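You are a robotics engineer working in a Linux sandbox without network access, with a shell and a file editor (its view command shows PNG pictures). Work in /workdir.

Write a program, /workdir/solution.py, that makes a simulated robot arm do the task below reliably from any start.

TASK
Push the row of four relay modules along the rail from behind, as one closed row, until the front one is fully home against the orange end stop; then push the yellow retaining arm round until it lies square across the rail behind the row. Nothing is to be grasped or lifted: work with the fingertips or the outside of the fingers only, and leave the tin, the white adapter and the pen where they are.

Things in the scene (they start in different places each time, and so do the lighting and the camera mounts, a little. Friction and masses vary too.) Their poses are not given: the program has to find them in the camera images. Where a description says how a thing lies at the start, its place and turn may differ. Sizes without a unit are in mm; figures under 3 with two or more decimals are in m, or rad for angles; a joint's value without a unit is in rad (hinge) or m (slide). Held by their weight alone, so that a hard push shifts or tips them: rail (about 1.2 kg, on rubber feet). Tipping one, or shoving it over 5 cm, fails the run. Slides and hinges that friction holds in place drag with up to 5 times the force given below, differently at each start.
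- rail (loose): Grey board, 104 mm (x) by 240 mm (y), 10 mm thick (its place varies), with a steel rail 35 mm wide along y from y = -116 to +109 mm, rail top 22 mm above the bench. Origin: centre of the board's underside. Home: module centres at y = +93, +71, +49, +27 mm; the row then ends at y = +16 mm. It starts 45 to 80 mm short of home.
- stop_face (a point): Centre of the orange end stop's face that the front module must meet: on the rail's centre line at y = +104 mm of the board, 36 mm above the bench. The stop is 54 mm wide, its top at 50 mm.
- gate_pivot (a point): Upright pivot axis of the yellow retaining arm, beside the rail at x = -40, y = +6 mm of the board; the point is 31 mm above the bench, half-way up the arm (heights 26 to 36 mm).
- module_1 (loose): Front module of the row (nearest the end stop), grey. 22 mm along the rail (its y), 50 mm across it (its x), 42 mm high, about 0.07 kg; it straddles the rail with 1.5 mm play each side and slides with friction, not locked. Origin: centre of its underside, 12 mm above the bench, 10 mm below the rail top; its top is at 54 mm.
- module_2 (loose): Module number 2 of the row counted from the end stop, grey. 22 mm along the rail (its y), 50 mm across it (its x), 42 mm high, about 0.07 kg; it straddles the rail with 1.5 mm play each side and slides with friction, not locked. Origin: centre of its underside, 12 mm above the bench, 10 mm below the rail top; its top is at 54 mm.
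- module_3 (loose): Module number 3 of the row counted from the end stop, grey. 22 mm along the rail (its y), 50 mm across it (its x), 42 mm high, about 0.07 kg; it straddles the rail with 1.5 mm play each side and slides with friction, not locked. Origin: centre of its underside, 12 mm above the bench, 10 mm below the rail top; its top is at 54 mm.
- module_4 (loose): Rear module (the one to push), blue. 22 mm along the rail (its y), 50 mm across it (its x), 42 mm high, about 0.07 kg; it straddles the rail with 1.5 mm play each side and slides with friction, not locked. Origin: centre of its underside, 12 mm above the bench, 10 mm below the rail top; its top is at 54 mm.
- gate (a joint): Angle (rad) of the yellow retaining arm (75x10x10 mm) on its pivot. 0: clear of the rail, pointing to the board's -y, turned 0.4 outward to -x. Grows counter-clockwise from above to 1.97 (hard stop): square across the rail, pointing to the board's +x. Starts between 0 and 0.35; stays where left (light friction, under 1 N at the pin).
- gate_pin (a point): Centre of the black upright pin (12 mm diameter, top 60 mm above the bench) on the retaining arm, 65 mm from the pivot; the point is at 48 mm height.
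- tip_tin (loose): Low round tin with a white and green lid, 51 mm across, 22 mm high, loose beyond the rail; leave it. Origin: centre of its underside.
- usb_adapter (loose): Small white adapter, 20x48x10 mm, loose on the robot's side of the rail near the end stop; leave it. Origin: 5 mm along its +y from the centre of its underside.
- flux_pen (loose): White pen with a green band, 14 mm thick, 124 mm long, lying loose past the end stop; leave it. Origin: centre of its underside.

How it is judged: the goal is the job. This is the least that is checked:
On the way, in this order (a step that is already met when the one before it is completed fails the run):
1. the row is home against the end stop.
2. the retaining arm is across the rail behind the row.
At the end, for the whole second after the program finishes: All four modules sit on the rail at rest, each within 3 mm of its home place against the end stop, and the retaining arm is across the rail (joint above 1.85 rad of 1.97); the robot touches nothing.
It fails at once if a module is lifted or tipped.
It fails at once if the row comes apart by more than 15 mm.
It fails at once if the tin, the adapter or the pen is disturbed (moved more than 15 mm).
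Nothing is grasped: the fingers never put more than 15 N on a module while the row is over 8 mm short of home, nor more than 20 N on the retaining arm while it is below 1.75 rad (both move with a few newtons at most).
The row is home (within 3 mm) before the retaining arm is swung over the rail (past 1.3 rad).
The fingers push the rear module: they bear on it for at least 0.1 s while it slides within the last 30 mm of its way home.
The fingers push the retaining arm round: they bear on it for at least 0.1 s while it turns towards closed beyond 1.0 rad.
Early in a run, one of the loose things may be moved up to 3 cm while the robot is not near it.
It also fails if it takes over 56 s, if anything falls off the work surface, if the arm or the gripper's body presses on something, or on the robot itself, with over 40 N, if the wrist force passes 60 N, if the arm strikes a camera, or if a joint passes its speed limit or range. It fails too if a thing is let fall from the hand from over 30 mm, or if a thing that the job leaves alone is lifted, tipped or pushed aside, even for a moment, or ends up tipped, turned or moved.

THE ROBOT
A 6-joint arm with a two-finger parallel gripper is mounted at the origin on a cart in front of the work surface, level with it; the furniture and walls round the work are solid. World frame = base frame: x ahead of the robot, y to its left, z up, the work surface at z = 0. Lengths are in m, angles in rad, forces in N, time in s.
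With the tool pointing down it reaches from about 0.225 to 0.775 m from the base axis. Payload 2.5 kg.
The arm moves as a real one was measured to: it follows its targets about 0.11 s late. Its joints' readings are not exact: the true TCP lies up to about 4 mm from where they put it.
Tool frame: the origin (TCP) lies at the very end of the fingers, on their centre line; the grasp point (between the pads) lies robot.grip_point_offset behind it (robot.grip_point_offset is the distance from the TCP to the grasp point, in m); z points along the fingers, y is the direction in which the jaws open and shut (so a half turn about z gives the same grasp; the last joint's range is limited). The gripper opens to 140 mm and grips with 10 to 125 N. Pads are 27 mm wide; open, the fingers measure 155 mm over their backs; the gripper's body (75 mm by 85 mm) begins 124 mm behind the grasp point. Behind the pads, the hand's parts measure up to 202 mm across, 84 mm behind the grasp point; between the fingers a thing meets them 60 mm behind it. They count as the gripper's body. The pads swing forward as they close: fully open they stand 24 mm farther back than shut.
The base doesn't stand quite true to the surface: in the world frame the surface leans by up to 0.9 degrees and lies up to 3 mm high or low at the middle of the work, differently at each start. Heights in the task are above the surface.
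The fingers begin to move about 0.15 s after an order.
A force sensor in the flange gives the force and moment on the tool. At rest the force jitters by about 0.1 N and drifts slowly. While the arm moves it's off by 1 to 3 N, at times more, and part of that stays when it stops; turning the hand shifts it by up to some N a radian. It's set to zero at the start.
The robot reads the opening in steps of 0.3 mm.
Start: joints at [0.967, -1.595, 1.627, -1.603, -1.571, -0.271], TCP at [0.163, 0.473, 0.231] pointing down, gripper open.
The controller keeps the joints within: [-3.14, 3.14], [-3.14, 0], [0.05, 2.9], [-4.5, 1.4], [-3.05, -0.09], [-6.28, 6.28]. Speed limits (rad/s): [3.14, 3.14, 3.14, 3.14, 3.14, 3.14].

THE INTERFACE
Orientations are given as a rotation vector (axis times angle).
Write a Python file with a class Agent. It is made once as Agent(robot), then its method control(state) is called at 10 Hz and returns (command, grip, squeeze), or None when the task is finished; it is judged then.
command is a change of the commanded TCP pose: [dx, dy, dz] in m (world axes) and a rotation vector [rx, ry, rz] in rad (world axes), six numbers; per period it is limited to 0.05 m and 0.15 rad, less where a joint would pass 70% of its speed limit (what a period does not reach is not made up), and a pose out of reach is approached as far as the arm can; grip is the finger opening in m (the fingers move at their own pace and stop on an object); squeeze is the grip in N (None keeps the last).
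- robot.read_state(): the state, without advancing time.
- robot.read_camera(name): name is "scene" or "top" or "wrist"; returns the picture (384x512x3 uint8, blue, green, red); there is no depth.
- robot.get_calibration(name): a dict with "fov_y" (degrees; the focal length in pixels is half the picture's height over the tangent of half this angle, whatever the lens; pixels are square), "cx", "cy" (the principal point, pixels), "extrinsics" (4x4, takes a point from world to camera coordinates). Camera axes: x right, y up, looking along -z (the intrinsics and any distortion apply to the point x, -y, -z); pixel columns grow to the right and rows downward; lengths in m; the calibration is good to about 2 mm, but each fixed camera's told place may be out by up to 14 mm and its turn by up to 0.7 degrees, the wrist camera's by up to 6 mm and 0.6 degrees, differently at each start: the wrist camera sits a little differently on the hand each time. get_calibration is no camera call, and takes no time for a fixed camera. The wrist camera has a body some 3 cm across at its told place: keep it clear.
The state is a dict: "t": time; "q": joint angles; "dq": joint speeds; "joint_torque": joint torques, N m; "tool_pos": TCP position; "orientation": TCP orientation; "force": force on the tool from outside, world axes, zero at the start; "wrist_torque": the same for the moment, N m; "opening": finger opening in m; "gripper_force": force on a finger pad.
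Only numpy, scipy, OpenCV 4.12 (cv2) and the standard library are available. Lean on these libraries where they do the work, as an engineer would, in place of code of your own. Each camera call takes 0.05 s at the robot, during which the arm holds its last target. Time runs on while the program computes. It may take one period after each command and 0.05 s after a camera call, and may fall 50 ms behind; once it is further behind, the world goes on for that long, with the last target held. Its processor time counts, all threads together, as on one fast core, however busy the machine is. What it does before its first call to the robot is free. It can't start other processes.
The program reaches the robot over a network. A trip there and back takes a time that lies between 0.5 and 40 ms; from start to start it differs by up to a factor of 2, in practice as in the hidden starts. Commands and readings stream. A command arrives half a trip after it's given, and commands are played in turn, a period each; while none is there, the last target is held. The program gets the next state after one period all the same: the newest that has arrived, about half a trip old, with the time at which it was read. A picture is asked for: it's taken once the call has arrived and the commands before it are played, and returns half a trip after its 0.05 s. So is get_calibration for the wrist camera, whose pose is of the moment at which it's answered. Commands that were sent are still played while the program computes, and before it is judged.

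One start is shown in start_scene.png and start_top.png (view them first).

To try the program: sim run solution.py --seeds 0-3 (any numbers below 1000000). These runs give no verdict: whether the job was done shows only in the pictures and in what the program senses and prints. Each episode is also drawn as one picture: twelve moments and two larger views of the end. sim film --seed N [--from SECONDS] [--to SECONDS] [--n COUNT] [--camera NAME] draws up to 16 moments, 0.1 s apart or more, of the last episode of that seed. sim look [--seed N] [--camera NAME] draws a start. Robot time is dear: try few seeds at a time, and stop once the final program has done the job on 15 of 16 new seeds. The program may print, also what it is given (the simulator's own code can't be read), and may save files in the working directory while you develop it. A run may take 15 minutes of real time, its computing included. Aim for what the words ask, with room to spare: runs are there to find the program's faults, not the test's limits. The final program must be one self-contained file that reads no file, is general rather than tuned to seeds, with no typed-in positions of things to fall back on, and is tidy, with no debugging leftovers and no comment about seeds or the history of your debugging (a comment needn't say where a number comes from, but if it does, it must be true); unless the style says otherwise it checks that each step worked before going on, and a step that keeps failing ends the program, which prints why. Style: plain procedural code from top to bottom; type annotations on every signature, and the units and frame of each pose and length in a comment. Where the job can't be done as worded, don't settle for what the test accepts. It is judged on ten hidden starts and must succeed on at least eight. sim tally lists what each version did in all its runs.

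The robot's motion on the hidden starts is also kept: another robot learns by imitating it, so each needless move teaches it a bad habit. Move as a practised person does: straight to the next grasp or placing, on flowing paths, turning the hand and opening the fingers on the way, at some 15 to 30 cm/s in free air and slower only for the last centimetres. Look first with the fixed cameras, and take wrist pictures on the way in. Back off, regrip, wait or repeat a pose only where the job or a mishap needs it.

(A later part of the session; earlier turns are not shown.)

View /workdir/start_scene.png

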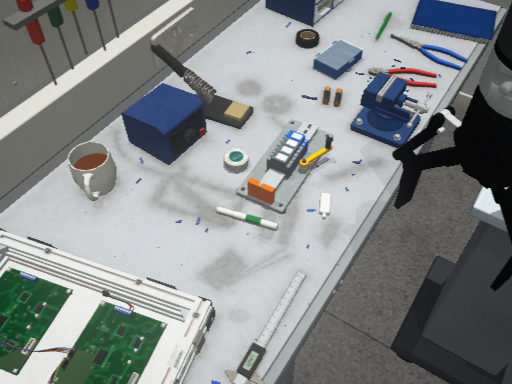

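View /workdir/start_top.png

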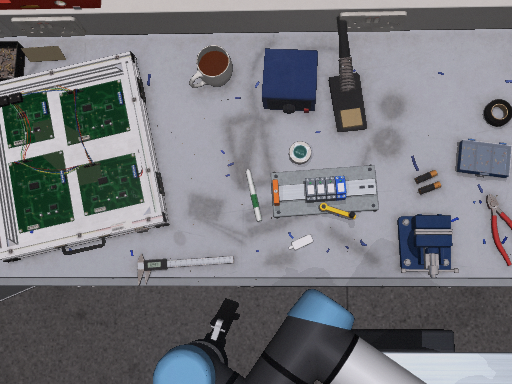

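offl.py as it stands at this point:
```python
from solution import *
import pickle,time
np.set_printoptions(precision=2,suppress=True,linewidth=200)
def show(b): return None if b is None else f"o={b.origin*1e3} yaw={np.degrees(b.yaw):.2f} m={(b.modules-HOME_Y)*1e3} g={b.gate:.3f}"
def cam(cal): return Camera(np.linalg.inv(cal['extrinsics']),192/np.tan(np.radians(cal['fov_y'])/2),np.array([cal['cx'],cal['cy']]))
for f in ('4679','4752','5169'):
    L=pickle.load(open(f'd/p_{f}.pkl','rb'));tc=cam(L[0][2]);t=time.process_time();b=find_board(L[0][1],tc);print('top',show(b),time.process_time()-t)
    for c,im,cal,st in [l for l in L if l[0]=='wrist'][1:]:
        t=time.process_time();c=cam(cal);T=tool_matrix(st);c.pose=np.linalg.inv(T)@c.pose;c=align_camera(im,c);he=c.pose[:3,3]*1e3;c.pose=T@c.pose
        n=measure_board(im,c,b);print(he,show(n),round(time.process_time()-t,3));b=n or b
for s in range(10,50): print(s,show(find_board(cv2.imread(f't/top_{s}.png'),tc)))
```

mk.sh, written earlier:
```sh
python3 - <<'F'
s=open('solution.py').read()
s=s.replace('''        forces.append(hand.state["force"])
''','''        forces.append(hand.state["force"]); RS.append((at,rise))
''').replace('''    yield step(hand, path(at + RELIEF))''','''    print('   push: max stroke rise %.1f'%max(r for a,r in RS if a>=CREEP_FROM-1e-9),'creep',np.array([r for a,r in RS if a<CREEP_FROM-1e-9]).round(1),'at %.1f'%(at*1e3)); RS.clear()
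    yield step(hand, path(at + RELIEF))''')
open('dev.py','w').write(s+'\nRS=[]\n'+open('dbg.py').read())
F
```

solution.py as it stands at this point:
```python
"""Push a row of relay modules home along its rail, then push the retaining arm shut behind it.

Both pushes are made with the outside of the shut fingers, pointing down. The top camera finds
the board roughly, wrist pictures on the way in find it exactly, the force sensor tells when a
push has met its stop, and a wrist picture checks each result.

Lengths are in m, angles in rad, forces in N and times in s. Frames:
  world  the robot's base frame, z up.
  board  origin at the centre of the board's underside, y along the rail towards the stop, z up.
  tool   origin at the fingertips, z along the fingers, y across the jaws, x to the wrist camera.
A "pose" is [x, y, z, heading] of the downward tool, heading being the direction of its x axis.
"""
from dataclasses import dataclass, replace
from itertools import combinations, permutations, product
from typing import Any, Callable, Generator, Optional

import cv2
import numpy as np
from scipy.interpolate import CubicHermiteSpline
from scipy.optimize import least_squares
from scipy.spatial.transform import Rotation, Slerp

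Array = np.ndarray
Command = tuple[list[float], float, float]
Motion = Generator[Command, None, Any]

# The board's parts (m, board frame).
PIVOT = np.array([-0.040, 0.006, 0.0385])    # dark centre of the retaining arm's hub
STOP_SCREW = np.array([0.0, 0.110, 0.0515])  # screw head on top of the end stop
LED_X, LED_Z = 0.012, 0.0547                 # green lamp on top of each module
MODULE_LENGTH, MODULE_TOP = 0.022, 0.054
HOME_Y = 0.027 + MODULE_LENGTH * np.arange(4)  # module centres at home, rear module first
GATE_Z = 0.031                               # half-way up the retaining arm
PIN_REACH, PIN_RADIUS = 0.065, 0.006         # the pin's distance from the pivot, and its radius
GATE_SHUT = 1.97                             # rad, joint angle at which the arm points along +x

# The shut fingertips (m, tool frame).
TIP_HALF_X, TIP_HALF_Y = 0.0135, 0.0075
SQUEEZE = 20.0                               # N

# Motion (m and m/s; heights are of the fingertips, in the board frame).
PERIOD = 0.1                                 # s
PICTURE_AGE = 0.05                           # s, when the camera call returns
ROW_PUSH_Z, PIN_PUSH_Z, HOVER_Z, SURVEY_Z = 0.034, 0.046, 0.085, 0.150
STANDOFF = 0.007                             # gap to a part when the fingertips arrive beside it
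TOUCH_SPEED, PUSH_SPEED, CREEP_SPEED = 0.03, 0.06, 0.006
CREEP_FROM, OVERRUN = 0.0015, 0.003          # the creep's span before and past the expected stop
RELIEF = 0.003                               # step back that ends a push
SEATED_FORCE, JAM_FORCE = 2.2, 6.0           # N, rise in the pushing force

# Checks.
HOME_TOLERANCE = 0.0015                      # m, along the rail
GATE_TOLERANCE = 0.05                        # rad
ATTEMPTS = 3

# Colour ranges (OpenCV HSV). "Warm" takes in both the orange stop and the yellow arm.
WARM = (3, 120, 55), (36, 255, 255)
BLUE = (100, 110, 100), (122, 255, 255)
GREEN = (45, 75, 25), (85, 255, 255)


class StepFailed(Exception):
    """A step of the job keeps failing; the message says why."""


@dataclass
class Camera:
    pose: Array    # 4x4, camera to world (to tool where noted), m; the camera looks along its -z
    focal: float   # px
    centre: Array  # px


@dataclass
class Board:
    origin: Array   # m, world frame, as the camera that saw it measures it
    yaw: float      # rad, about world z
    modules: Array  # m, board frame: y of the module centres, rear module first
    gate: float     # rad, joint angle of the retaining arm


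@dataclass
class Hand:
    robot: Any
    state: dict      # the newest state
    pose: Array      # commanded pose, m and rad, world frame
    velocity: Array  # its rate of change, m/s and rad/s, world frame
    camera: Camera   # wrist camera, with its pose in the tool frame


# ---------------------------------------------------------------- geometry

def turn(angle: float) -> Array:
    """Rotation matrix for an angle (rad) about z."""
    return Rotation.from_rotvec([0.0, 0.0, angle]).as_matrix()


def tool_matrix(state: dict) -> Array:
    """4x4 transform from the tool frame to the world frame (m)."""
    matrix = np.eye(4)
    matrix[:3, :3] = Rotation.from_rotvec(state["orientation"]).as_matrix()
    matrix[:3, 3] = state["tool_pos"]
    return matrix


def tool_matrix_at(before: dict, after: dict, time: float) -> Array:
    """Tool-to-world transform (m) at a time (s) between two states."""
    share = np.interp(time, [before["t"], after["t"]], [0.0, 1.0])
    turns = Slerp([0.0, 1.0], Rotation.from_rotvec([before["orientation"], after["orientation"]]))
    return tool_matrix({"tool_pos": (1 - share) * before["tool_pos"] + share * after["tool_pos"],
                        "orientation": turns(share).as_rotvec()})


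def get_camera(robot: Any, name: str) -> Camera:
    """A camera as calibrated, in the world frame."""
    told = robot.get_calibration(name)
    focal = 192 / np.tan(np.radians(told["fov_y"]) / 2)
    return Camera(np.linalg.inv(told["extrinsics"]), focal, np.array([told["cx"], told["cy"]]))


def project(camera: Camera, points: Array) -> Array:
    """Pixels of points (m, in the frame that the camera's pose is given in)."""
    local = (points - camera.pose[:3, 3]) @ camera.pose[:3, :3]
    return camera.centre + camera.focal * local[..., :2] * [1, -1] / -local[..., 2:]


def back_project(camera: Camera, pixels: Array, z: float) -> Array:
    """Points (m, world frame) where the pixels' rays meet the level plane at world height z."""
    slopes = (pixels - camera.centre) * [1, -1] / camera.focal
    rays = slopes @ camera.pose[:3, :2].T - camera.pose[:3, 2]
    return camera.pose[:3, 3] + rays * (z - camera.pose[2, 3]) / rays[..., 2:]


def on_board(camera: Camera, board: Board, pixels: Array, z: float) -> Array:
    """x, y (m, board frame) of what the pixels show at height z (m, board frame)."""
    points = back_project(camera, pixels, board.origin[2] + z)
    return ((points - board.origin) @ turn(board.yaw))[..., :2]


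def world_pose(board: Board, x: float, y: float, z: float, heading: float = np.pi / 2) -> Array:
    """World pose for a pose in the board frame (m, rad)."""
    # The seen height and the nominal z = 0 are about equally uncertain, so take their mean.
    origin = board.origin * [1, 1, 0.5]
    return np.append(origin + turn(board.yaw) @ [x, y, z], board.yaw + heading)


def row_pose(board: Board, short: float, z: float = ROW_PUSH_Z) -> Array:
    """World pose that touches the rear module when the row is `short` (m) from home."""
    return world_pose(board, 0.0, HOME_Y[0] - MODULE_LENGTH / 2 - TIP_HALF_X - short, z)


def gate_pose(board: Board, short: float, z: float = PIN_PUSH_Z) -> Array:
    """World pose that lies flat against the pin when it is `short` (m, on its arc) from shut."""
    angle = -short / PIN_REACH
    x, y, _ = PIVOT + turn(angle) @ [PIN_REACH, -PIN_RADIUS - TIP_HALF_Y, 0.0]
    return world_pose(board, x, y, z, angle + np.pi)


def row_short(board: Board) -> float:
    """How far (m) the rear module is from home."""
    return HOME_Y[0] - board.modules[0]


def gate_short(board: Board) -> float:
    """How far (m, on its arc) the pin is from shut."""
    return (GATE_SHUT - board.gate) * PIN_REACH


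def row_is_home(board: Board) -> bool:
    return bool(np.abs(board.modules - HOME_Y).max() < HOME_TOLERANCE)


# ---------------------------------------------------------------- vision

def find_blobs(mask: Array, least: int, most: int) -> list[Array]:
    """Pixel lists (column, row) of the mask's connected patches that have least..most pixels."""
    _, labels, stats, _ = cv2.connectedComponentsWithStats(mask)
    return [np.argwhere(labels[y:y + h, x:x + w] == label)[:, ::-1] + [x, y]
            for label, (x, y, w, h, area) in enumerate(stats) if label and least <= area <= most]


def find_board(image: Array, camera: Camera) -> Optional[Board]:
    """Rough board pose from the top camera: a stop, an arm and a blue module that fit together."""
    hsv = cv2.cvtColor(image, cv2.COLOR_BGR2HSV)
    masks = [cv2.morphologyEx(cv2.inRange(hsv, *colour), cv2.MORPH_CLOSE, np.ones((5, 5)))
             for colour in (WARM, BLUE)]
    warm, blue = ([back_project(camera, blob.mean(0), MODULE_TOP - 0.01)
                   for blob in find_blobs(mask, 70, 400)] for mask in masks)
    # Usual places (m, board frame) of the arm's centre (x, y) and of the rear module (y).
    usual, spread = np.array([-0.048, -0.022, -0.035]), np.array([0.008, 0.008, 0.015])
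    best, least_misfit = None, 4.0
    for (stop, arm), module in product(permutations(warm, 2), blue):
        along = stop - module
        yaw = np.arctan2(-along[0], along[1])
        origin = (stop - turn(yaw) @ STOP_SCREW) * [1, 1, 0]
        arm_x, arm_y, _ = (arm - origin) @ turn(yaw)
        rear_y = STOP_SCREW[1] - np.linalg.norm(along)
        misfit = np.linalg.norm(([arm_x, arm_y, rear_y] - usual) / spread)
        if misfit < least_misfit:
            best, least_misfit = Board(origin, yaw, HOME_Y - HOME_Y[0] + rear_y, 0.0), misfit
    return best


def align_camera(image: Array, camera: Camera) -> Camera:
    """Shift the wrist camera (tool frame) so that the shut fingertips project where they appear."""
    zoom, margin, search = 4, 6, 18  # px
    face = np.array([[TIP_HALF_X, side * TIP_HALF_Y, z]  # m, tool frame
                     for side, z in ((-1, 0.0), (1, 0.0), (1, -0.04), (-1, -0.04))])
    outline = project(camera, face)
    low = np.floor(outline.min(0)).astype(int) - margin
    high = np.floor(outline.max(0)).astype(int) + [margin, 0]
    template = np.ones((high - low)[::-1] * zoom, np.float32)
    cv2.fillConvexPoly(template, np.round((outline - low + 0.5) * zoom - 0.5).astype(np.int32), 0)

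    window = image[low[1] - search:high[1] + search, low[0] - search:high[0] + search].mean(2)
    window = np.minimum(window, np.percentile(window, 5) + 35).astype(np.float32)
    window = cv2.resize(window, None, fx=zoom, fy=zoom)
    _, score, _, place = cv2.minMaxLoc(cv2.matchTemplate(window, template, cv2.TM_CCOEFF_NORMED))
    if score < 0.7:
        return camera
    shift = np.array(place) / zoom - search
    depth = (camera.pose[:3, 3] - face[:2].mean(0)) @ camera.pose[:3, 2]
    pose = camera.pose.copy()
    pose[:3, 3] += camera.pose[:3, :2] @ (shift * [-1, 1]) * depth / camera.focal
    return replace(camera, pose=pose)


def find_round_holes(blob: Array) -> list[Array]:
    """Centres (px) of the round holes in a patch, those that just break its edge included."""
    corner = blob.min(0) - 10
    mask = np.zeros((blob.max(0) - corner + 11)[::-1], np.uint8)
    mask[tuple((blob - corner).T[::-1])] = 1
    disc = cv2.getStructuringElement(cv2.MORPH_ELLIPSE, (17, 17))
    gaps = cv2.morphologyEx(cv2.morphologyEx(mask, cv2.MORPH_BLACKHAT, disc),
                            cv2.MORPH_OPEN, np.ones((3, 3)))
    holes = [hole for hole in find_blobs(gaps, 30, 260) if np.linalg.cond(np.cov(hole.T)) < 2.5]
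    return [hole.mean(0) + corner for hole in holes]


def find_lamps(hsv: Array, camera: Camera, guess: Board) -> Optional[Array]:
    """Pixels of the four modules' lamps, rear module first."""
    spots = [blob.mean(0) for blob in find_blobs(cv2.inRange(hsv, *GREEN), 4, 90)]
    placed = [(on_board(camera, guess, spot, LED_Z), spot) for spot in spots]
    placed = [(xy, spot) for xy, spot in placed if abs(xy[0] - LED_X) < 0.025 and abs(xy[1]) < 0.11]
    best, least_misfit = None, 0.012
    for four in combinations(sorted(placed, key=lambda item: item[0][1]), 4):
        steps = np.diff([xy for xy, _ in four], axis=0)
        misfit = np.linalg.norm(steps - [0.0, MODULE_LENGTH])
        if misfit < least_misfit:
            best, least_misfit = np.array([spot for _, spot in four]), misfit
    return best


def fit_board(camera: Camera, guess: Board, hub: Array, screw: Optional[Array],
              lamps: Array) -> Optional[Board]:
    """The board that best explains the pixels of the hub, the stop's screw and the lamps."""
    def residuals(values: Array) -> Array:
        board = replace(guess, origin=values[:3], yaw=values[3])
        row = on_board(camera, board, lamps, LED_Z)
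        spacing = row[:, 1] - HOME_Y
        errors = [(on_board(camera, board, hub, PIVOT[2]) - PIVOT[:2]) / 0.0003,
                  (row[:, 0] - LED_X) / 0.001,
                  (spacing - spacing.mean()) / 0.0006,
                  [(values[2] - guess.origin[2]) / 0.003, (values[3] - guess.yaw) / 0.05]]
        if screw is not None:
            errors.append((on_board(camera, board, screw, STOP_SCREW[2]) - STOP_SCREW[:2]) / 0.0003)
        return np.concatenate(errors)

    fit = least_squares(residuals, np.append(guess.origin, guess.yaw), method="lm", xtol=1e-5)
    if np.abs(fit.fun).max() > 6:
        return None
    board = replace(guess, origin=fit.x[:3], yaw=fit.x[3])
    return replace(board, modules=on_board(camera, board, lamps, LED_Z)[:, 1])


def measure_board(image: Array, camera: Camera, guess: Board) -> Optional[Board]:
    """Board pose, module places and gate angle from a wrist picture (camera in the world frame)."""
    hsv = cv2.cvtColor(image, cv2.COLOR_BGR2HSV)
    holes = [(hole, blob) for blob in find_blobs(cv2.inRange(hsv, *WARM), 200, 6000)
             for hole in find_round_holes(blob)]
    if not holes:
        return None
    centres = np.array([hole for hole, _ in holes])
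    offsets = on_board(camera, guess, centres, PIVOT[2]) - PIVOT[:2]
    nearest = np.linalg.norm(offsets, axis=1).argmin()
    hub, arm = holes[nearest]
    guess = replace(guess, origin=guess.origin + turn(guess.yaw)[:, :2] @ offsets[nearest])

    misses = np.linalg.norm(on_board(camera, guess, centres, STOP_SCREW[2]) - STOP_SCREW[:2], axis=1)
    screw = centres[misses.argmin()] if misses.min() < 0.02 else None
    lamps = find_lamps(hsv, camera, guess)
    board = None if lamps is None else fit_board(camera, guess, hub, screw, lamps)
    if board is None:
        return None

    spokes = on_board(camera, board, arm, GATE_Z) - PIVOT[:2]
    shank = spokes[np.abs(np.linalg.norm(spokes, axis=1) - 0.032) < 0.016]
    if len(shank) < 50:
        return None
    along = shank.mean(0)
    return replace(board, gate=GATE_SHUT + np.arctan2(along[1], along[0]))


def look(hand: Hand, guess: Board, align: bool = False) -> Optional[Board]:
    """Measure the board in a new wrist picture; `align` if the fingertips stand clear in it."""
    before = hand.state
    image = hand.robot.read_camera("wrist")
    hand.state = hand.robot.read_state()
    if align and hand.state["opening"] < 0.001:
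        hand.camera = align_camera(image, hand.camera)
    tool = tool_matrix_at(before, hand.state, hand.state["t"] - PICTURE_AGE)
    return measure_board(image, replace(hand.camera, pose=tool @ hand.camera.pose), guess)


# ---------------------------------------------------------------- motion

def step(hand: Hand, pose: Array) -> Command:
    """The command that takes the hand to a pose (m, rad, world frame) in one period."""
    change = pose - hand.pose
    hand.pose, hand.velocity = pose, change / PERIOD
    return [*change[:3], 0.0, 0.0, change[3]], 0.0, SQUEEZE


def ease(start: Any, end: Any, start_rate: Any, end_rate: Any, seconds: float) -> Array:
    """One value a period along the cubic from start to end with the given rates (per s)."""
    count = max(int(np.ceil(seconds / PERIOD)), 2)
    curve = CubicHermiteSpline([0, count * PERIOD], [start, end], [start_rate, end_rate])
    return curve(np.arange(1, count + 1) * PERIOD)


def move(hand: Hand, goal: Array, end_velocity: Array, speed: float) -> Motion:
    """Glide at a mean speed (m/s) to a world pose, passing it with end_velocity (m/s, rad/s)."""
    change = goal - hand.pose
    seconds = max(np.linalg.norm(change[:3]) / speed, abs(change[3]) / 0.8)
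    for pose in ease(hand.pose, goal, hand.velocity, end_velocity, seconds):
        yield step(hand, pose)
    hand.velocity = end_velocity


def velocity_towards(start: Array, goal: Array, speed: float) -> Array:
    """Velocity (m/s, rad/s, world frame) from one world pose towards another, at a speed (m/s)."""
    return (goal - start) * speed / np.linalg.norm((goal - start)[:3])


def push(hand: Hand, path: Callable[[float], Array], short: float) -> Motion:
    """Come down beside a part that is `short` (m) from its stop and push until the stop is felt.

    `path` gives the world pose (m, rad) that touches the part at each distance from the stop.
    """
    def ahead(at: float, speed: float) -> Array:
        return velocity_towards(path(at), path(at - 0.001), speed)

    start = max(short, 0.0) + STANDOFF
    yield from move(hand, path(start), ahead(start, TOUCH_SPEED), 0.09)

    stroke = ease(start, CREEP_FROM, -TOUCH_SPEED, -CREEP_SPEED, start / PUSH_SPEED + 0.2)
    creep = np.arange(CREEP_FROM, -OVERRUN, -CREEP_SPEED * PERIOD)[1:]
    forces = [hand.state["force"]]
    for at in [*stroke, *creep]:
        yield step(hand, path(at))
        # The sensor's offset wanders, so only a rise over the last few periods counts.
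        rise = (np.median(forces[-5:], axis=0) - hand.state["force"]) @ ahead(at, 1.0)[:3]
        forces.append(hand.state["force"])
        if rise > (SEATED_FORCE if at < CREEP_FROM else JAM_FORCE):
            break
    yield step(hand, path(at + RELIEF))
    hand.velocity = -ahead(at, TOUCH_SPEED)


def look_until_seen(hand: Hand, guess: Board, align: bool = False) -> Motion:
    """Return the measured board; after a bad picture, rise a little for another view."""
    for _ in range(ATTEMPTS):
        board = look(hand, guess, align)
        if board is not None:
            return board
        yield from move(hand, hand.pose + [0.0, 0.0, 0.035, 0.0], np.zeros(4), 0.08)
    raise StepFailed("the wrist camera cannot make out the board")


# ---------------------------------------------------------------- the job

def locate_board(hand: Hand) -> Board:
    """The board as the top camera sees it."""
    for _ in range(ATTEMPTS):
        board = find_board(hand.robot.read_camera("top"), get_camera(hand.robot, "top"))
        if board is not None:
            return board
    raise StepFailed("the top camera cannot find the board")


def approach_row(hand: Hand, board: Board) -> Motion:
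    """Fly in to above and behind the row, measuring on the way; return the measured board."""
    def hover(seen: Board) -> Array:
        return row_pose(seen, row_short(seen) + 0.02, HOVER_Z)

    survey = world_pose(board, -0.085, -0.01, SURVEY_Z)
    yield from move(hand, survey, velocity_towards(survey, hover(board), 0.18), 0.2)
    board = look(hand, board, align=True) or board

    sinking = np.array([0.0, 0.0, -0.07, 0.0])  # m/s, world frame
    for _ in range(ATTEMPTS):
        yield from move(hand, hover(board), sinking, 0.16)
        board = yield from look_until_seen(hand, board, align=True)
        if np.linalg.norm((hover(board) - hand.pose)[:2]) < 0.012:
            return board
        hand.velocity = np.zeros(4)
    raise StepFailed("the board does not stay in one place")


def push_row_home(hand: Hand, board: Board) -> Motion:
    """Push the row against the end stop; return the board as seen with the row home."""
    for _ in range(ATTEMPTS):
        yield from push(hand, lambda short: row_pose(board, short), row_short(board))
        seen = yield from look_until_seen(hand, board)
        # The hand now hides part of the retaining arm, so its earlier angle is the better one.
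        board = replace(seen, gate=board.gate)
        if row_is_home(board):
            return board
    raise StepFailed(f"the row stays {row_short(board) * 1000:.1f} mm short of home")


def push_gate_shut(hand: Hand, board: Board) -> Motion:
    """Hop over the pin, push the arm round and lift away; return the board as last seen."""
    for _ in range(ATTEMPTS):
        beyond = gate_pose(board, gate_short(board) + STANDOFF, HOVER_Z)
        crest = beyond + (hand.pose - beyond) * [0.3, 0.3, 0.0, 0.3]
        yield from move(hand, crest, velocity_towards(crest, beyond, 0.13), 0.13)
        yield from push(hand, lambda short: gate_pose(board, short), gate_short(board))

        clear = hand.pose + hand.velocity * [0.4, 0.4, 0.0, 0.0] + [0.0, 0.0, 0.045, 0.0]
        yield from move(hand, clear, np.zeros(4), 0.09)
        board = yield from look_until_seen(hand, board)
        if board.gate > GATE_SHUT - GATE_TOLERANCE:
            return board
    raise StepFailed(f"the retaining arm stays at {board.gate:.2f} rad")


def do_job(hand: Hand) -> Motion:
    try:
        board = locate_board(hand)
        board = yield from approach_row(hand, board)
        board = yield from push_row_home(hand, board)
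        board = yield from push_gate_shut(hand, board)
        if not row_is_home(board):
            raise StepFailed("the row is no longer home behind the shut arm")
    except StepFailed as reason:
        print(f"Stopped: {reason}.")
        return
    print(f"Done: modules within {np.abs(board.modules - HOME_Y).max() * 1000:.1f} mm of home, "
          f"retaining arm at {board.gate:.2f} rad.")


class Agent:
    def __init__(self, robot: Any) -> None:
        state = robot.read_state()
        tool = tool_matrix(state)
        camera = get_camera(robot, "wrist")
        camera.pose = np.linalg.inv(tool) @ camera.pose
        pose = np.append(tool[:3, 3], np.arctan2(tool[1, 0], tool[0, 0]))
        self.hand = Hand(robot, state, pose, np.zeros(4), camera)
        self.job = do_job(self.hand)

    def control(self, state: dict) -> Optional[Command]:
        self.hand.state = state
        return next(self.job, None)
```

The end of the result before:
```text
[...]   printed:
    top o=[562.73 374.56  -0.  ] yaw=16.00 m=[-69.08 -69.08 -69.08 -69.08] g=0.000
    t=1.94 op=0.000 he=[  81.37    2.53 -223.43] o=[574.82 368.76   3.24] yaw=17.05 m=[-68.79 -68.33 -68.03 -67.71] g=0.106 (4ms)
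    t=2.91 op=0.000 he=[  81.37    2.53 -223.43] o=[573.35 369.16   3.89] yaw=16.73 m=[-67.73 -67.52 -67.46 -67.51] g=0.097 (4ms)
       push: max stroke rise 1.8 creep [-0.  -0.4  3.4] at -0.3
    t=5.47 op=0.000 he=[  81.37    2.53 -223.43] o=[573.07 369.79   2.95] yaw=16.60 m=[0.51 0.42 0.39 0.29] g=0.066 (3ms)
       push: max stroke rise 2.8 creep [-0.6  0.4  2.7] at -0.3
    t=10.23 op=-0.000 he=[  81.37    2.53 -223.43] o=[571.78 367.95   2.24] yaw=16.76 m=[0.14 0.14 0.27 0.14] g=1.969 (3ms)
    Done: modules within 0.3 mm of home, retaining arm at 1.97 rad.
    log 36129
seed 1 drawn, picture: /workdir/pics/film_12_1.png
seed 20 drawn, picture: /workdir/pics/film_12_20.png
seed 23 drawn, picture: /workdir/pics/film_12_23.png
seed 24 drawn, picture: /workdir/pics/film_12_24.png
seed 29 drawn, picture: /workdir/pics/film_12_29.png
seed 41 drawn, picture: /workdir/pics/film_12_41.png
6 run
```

```bash
cd /workdir; cat > marg.py <<'E'
from solution import *
import solution as S,pickle,glob,sys
rng=np.random.default_rng(0);rows=[];tot={}
for f in sorted(glob.glob('d/r_*.pkl')):
    L=pickle.load(open(f,'rb'));out=[]
    for l in L['looks']:
        cam=Camera(**l['cam']);g=Board(**l['guess']);im=l['im'];hsv=cv2.cvtColor(im,cv2.COLOR_BGR2HSV)
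        if l['b'] is None: out.append('NONE');continue
        b=Board(**l['b']);P=project(cam,np.array([b.origin+turn(b.yaw)@[LED_X,y,LED_Z] for y in b.modules]))
        bl=find_blobs(cv2.inRange(hsv,*GREEN),1,200)
        out.append([max([len(x) for x in bl if np.linalg.norm(x.mean(0)-p)<4],default=0) for p in P])
        for name,fn in dict(dark=lambda i:i*.6,wash=lambda i:i*.85+30,noise=lambda i:i+rng.normal(0,5,i.shape),red=lambda i:i*[.88,1,1.12],blue=lambda i:i*[1.12,1,.88],blur=lambda i:cv2.GaussianBlur(i,(0,0),1.)).items():
            r=measure_board(np.clip(fn(im.astype(float)),0,255).astype(np.uint8),cam,g)
            tot.setdefault(name,[]).append(9 if r is None else np.linalg.norm((r.origin-b.origin)[:2])*1e3)
    print(f,out);rows.append(np.hstack([l['im'][20:280,130:450] for l in L['looks'][:4]]))
for k,v in tot.items():v=np.array(v);print(k,'fail',(v==9).sum(),'of',len(v),'max',v[v!=9].max().round(1))
cv2.imwrite('m.png',np.vstack(rows[:7]))
E
python3 marg.py
```

View /workdir/m.png

```text
d/r_1933.pkl [[9, 14, 15, 17], [17, 24, 26, 26], [29, 34, 36, 35], [18, 22, 22, 22]]
d/r_24437.pkl [[8, 12, 12, 13], [17, 23, 23, 25], [27, 35, 36, 37], [21, 20, 21, 23]]
d/r_25339.pkl [[9, 13, 14, 16], [18, 24, 24, 25], [27, 34, 36, 40], [16, 22, 22, 23]]
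d/r_36129.pkl [[9, 13, 14, 14], [15, 22, 23, 25], [27, 34, 38, 38], [16, 22, 20, 24]]
d/r_4333.pkl [[11, 13, 15, 12], [19, 21, 22, 24], [26, 34, 37, 36], [16, 21, 20, 20]]
d/r_51927.pkl [[8, 14, 14, 14], [18, 22, 23, 26], [26, 31, 38, 39], [16, 21, 21, 21]]
d/r_57772.pkl [[9, 12, 10, 11], [16, 19, 24, 25], [26, 33, 34, 38], [15, 21, 17, 20]]
dark fail 1 of 28 max 0.2
wash fail 0 of 28 max 0.4
noise fail 0 of 28 max 0.2
red fail 0 of 28 max 0.4
blue fail 0 of 28 max 0.4
blur fail 2 of 28 max 0.3
```

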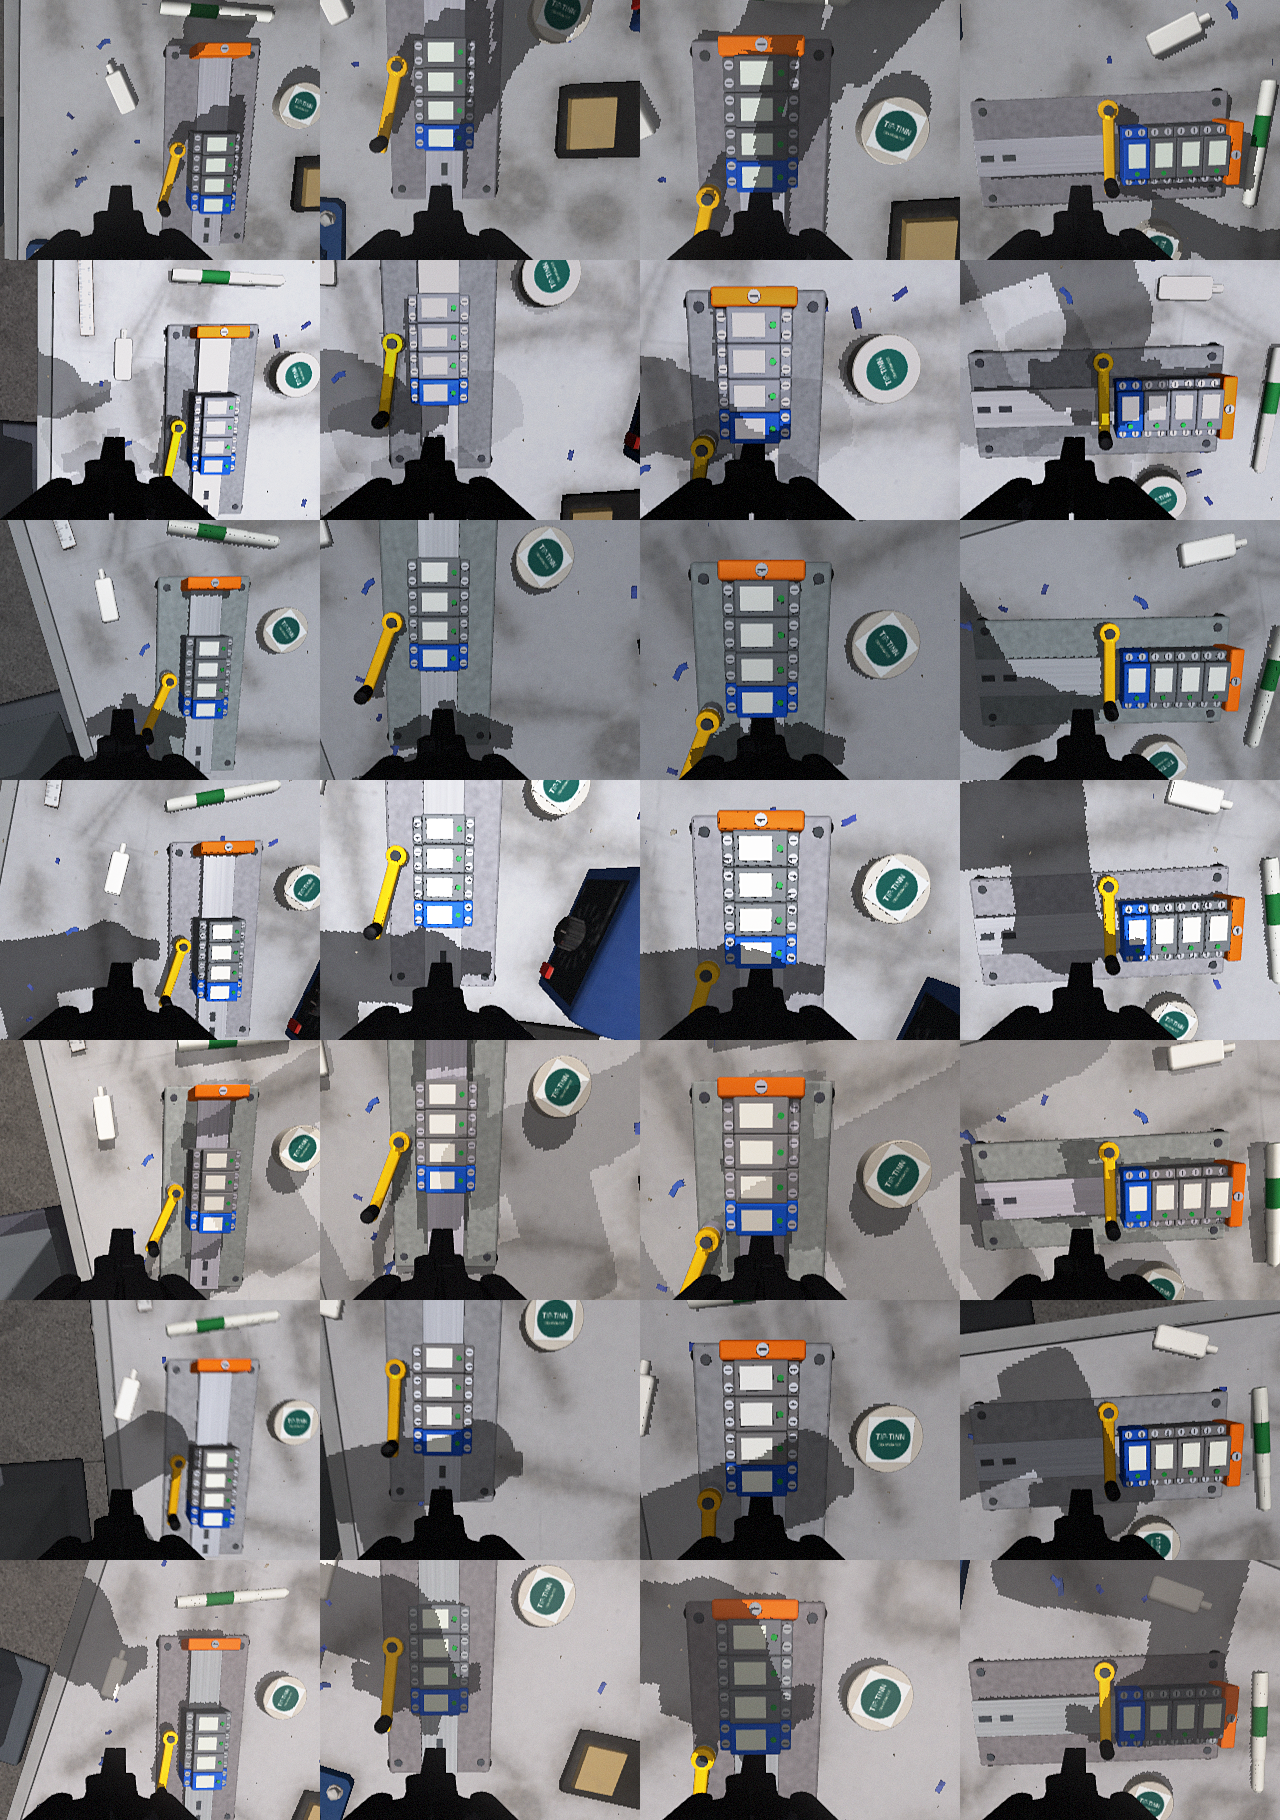

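```bash
cd /workdir; python3 - <<'E'
s=open('solution.py').read()
def rep(a,b):
    global s
    assert s.count(a)==1,a
    s=s.replace(a,b)
rep("WARM = (3, 120, 55)","WARM = (3, 120, 42)")
rep("GREEN = (45, 75, 25), (85, 255, 255)","GREEN = (45, 75, 28), (88, 255, 255)")
rep('''    spots = [blob.mean(0) for blob in find_blobs(cv2.inRange(hsv, *GREEN), 4, 90)]
''','''    blobs = sorted(find_blobs(cv2.inRange(hsv, *GREEN), 4, 90), key=len, reverse=True)
    spots = [blob.mean(0) for blob in blobs]
''')
rep("combinations(sorted(placed, key","combinations(sorted(placed[:10], key")
rep('''SEATED_FORCE, JAM_FORCE = 2.2, 6.0           # N, rise in the pushing force
''','''SEATED_FORCE = 2.2                           # N, rise in the pushing force at a stop
ROW_JAM_FORCE, GATE_JAM_FORCE = 4.5, 7.5     # N, rise that ends a push before its stop
''')
rep("path: Callable[[float], Array], short: float) -> Motion","path: Callable[[float], Array], short: float, jam_force: float) -> Motion")
rep("else JAM_FORCE)","else jam_force)")
rep('''each distance from the stop.
''','''each distance from the stop.
    A rise of `jam_force` (N) on the way ends the push early.
''')
rep("yield from push(hand, lambda short: row_pose(board, short), row_short(board))","yield from push(hand, partial(row_pose, board), row_short(board), ROW_JAM_FORCE)")
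rep("yield from push(hand, lambda short: gate_pose(board, short), gate_short(board))","yield from push(hand, partial(gate_pose, board), gate_short(board), GATE_JAM_FORCE)")
rep("from itertools","from functools import partial\nfrom itertools")
open('solution.py','w').write(s)
E
python3 marg.py | tail -6; python3 offl.py | tail -40 | grep -c None; sh mk.sh; cat dev.py > inj.py; cat >> inj.py <<'E'
_m2=measure_board;_push=push;N=[0,0]
def measure_board(im,cam,g):
    b=_m2(im,cam,g);N[0]+=1
    if N[0]==1: b.origin=b.origin+[.022,-.02,0];print('INJ shift')
    if N[0]==4: print('INJ none');return None
    return b
def push(hand,path,short,jam):
    N[1]+=1
    if N[1] in(1,3):
        print('INJ short');return _push(hand,lambda s:path(s+.012),short-.012,jam)
    return _push(hand,path,short,jam)
E
sim run inj.py --seeds 35
```

```text
dark fail 0 of 28 max 0.1
wash fail 0 of 28 max 0.4
noise fail 0 of 28 max 0.3
red fail 0 of 28 max 0.4
blue fail 0 of 28 max 0.5
blur fail 1 of 28 max 0.3
0
seed 35: ran (17.3 s)
  peaks (forces smoothed over 0.04 s; joint_speed as a share of its limit): {'wrist_N': 7.4, 'joint_speed': 0.37}
  printed:
    top o=[491.38 374.98  -0.  ] yaw=20.80 m=[-81.99 -81.99 -81.99 -81.99] g=0.000
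    t=1.63 op=0.000 he=[  84.57    1.62 -222.63] o=[489.32 372.63  -5.71] yaw=21.29 m=[-79.61 -79.82 -79.59 -79.55] g=0.254 (4ms)
    INJ shift
    t=2.80 op=0.000 he=[  84.57    1.8  -222.63] o=[491.13 371.31  -5.53] yaw=21.28 m=[-80.32 -80.09 -80.22 -80.  ] g=0.216 (4ms)
    t=3.07 op=0.000 he=[  84.57    1.62 -222.63] o=[490.99 371.44  -5.74] yaw=21.35 m=[-80.13 -80.22 -80.06 -80.15] g=0.214 (4ms)
    INJ short
       push: max stroke rise 0.8 creep [-0.1 -0.3  0.1  0.   0.2 -0.4  0. ] at -2.7
    t=6.03 op=0.000 he=[  84.57    1.62 -222.63] o=[492.12 371.82  -6.95] yaw=21.39 m=[-10.74 -10.88 -10.87 -10.8 ] g=0.210 (3ms)
    INJ none
    t=6.60 op=0.000 he=[  84.57    1.62 -222.63] o=[491.61 371.75  -7.06] yaw=21.30 m=[-10.78 -10.76 -10.85 -10.94] g=0.228 (4ms)
       push: max stroke rise 0.5 creep [ 0.3  0.2 -0.  -0.6 -0.3  1.9  4.9] at -2.7
    t=8.46 op=0.000 he=[  84.57    1.62 -222.63] o=[492.06 372.03  -6.83] yaw=21.35 m=[0.17 0.09 0.02 0.02] g=0.198 (6ms)
    INJ short
       push: max stroke rise 1.3 creep [-0.3 -0.  -0.2 -0.2 -0.5 -1.  -0. ] at -2.7
    t=13.32 op=-0.000 he=[  84.57    1.62 -222.63] o=[492.77 372.38  -8.15] yaw=21.44 m=[0.08 0.13 0.11 0.14] g=1.816 (4ms)
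       push: max stroke rise 1.6 creep [ 0.5  0.6  0.1 -0.2 -0.3  1.6  4.3] at -2.7
    t=15.99 op=-0.000 he=[  84.57    1.62 -222.63] o=[492.85 372.49  -7.85] yaw=21.44 m=[0.11 0.09 0.   0.34] g=1.979 (6ms)
    Done: modules within 0.3 mm of home, retaining arm at 1.98 rad.
    log 96867
seed 35 drawn, picture: /workdir/pics/film_13_35.png
1 run
```

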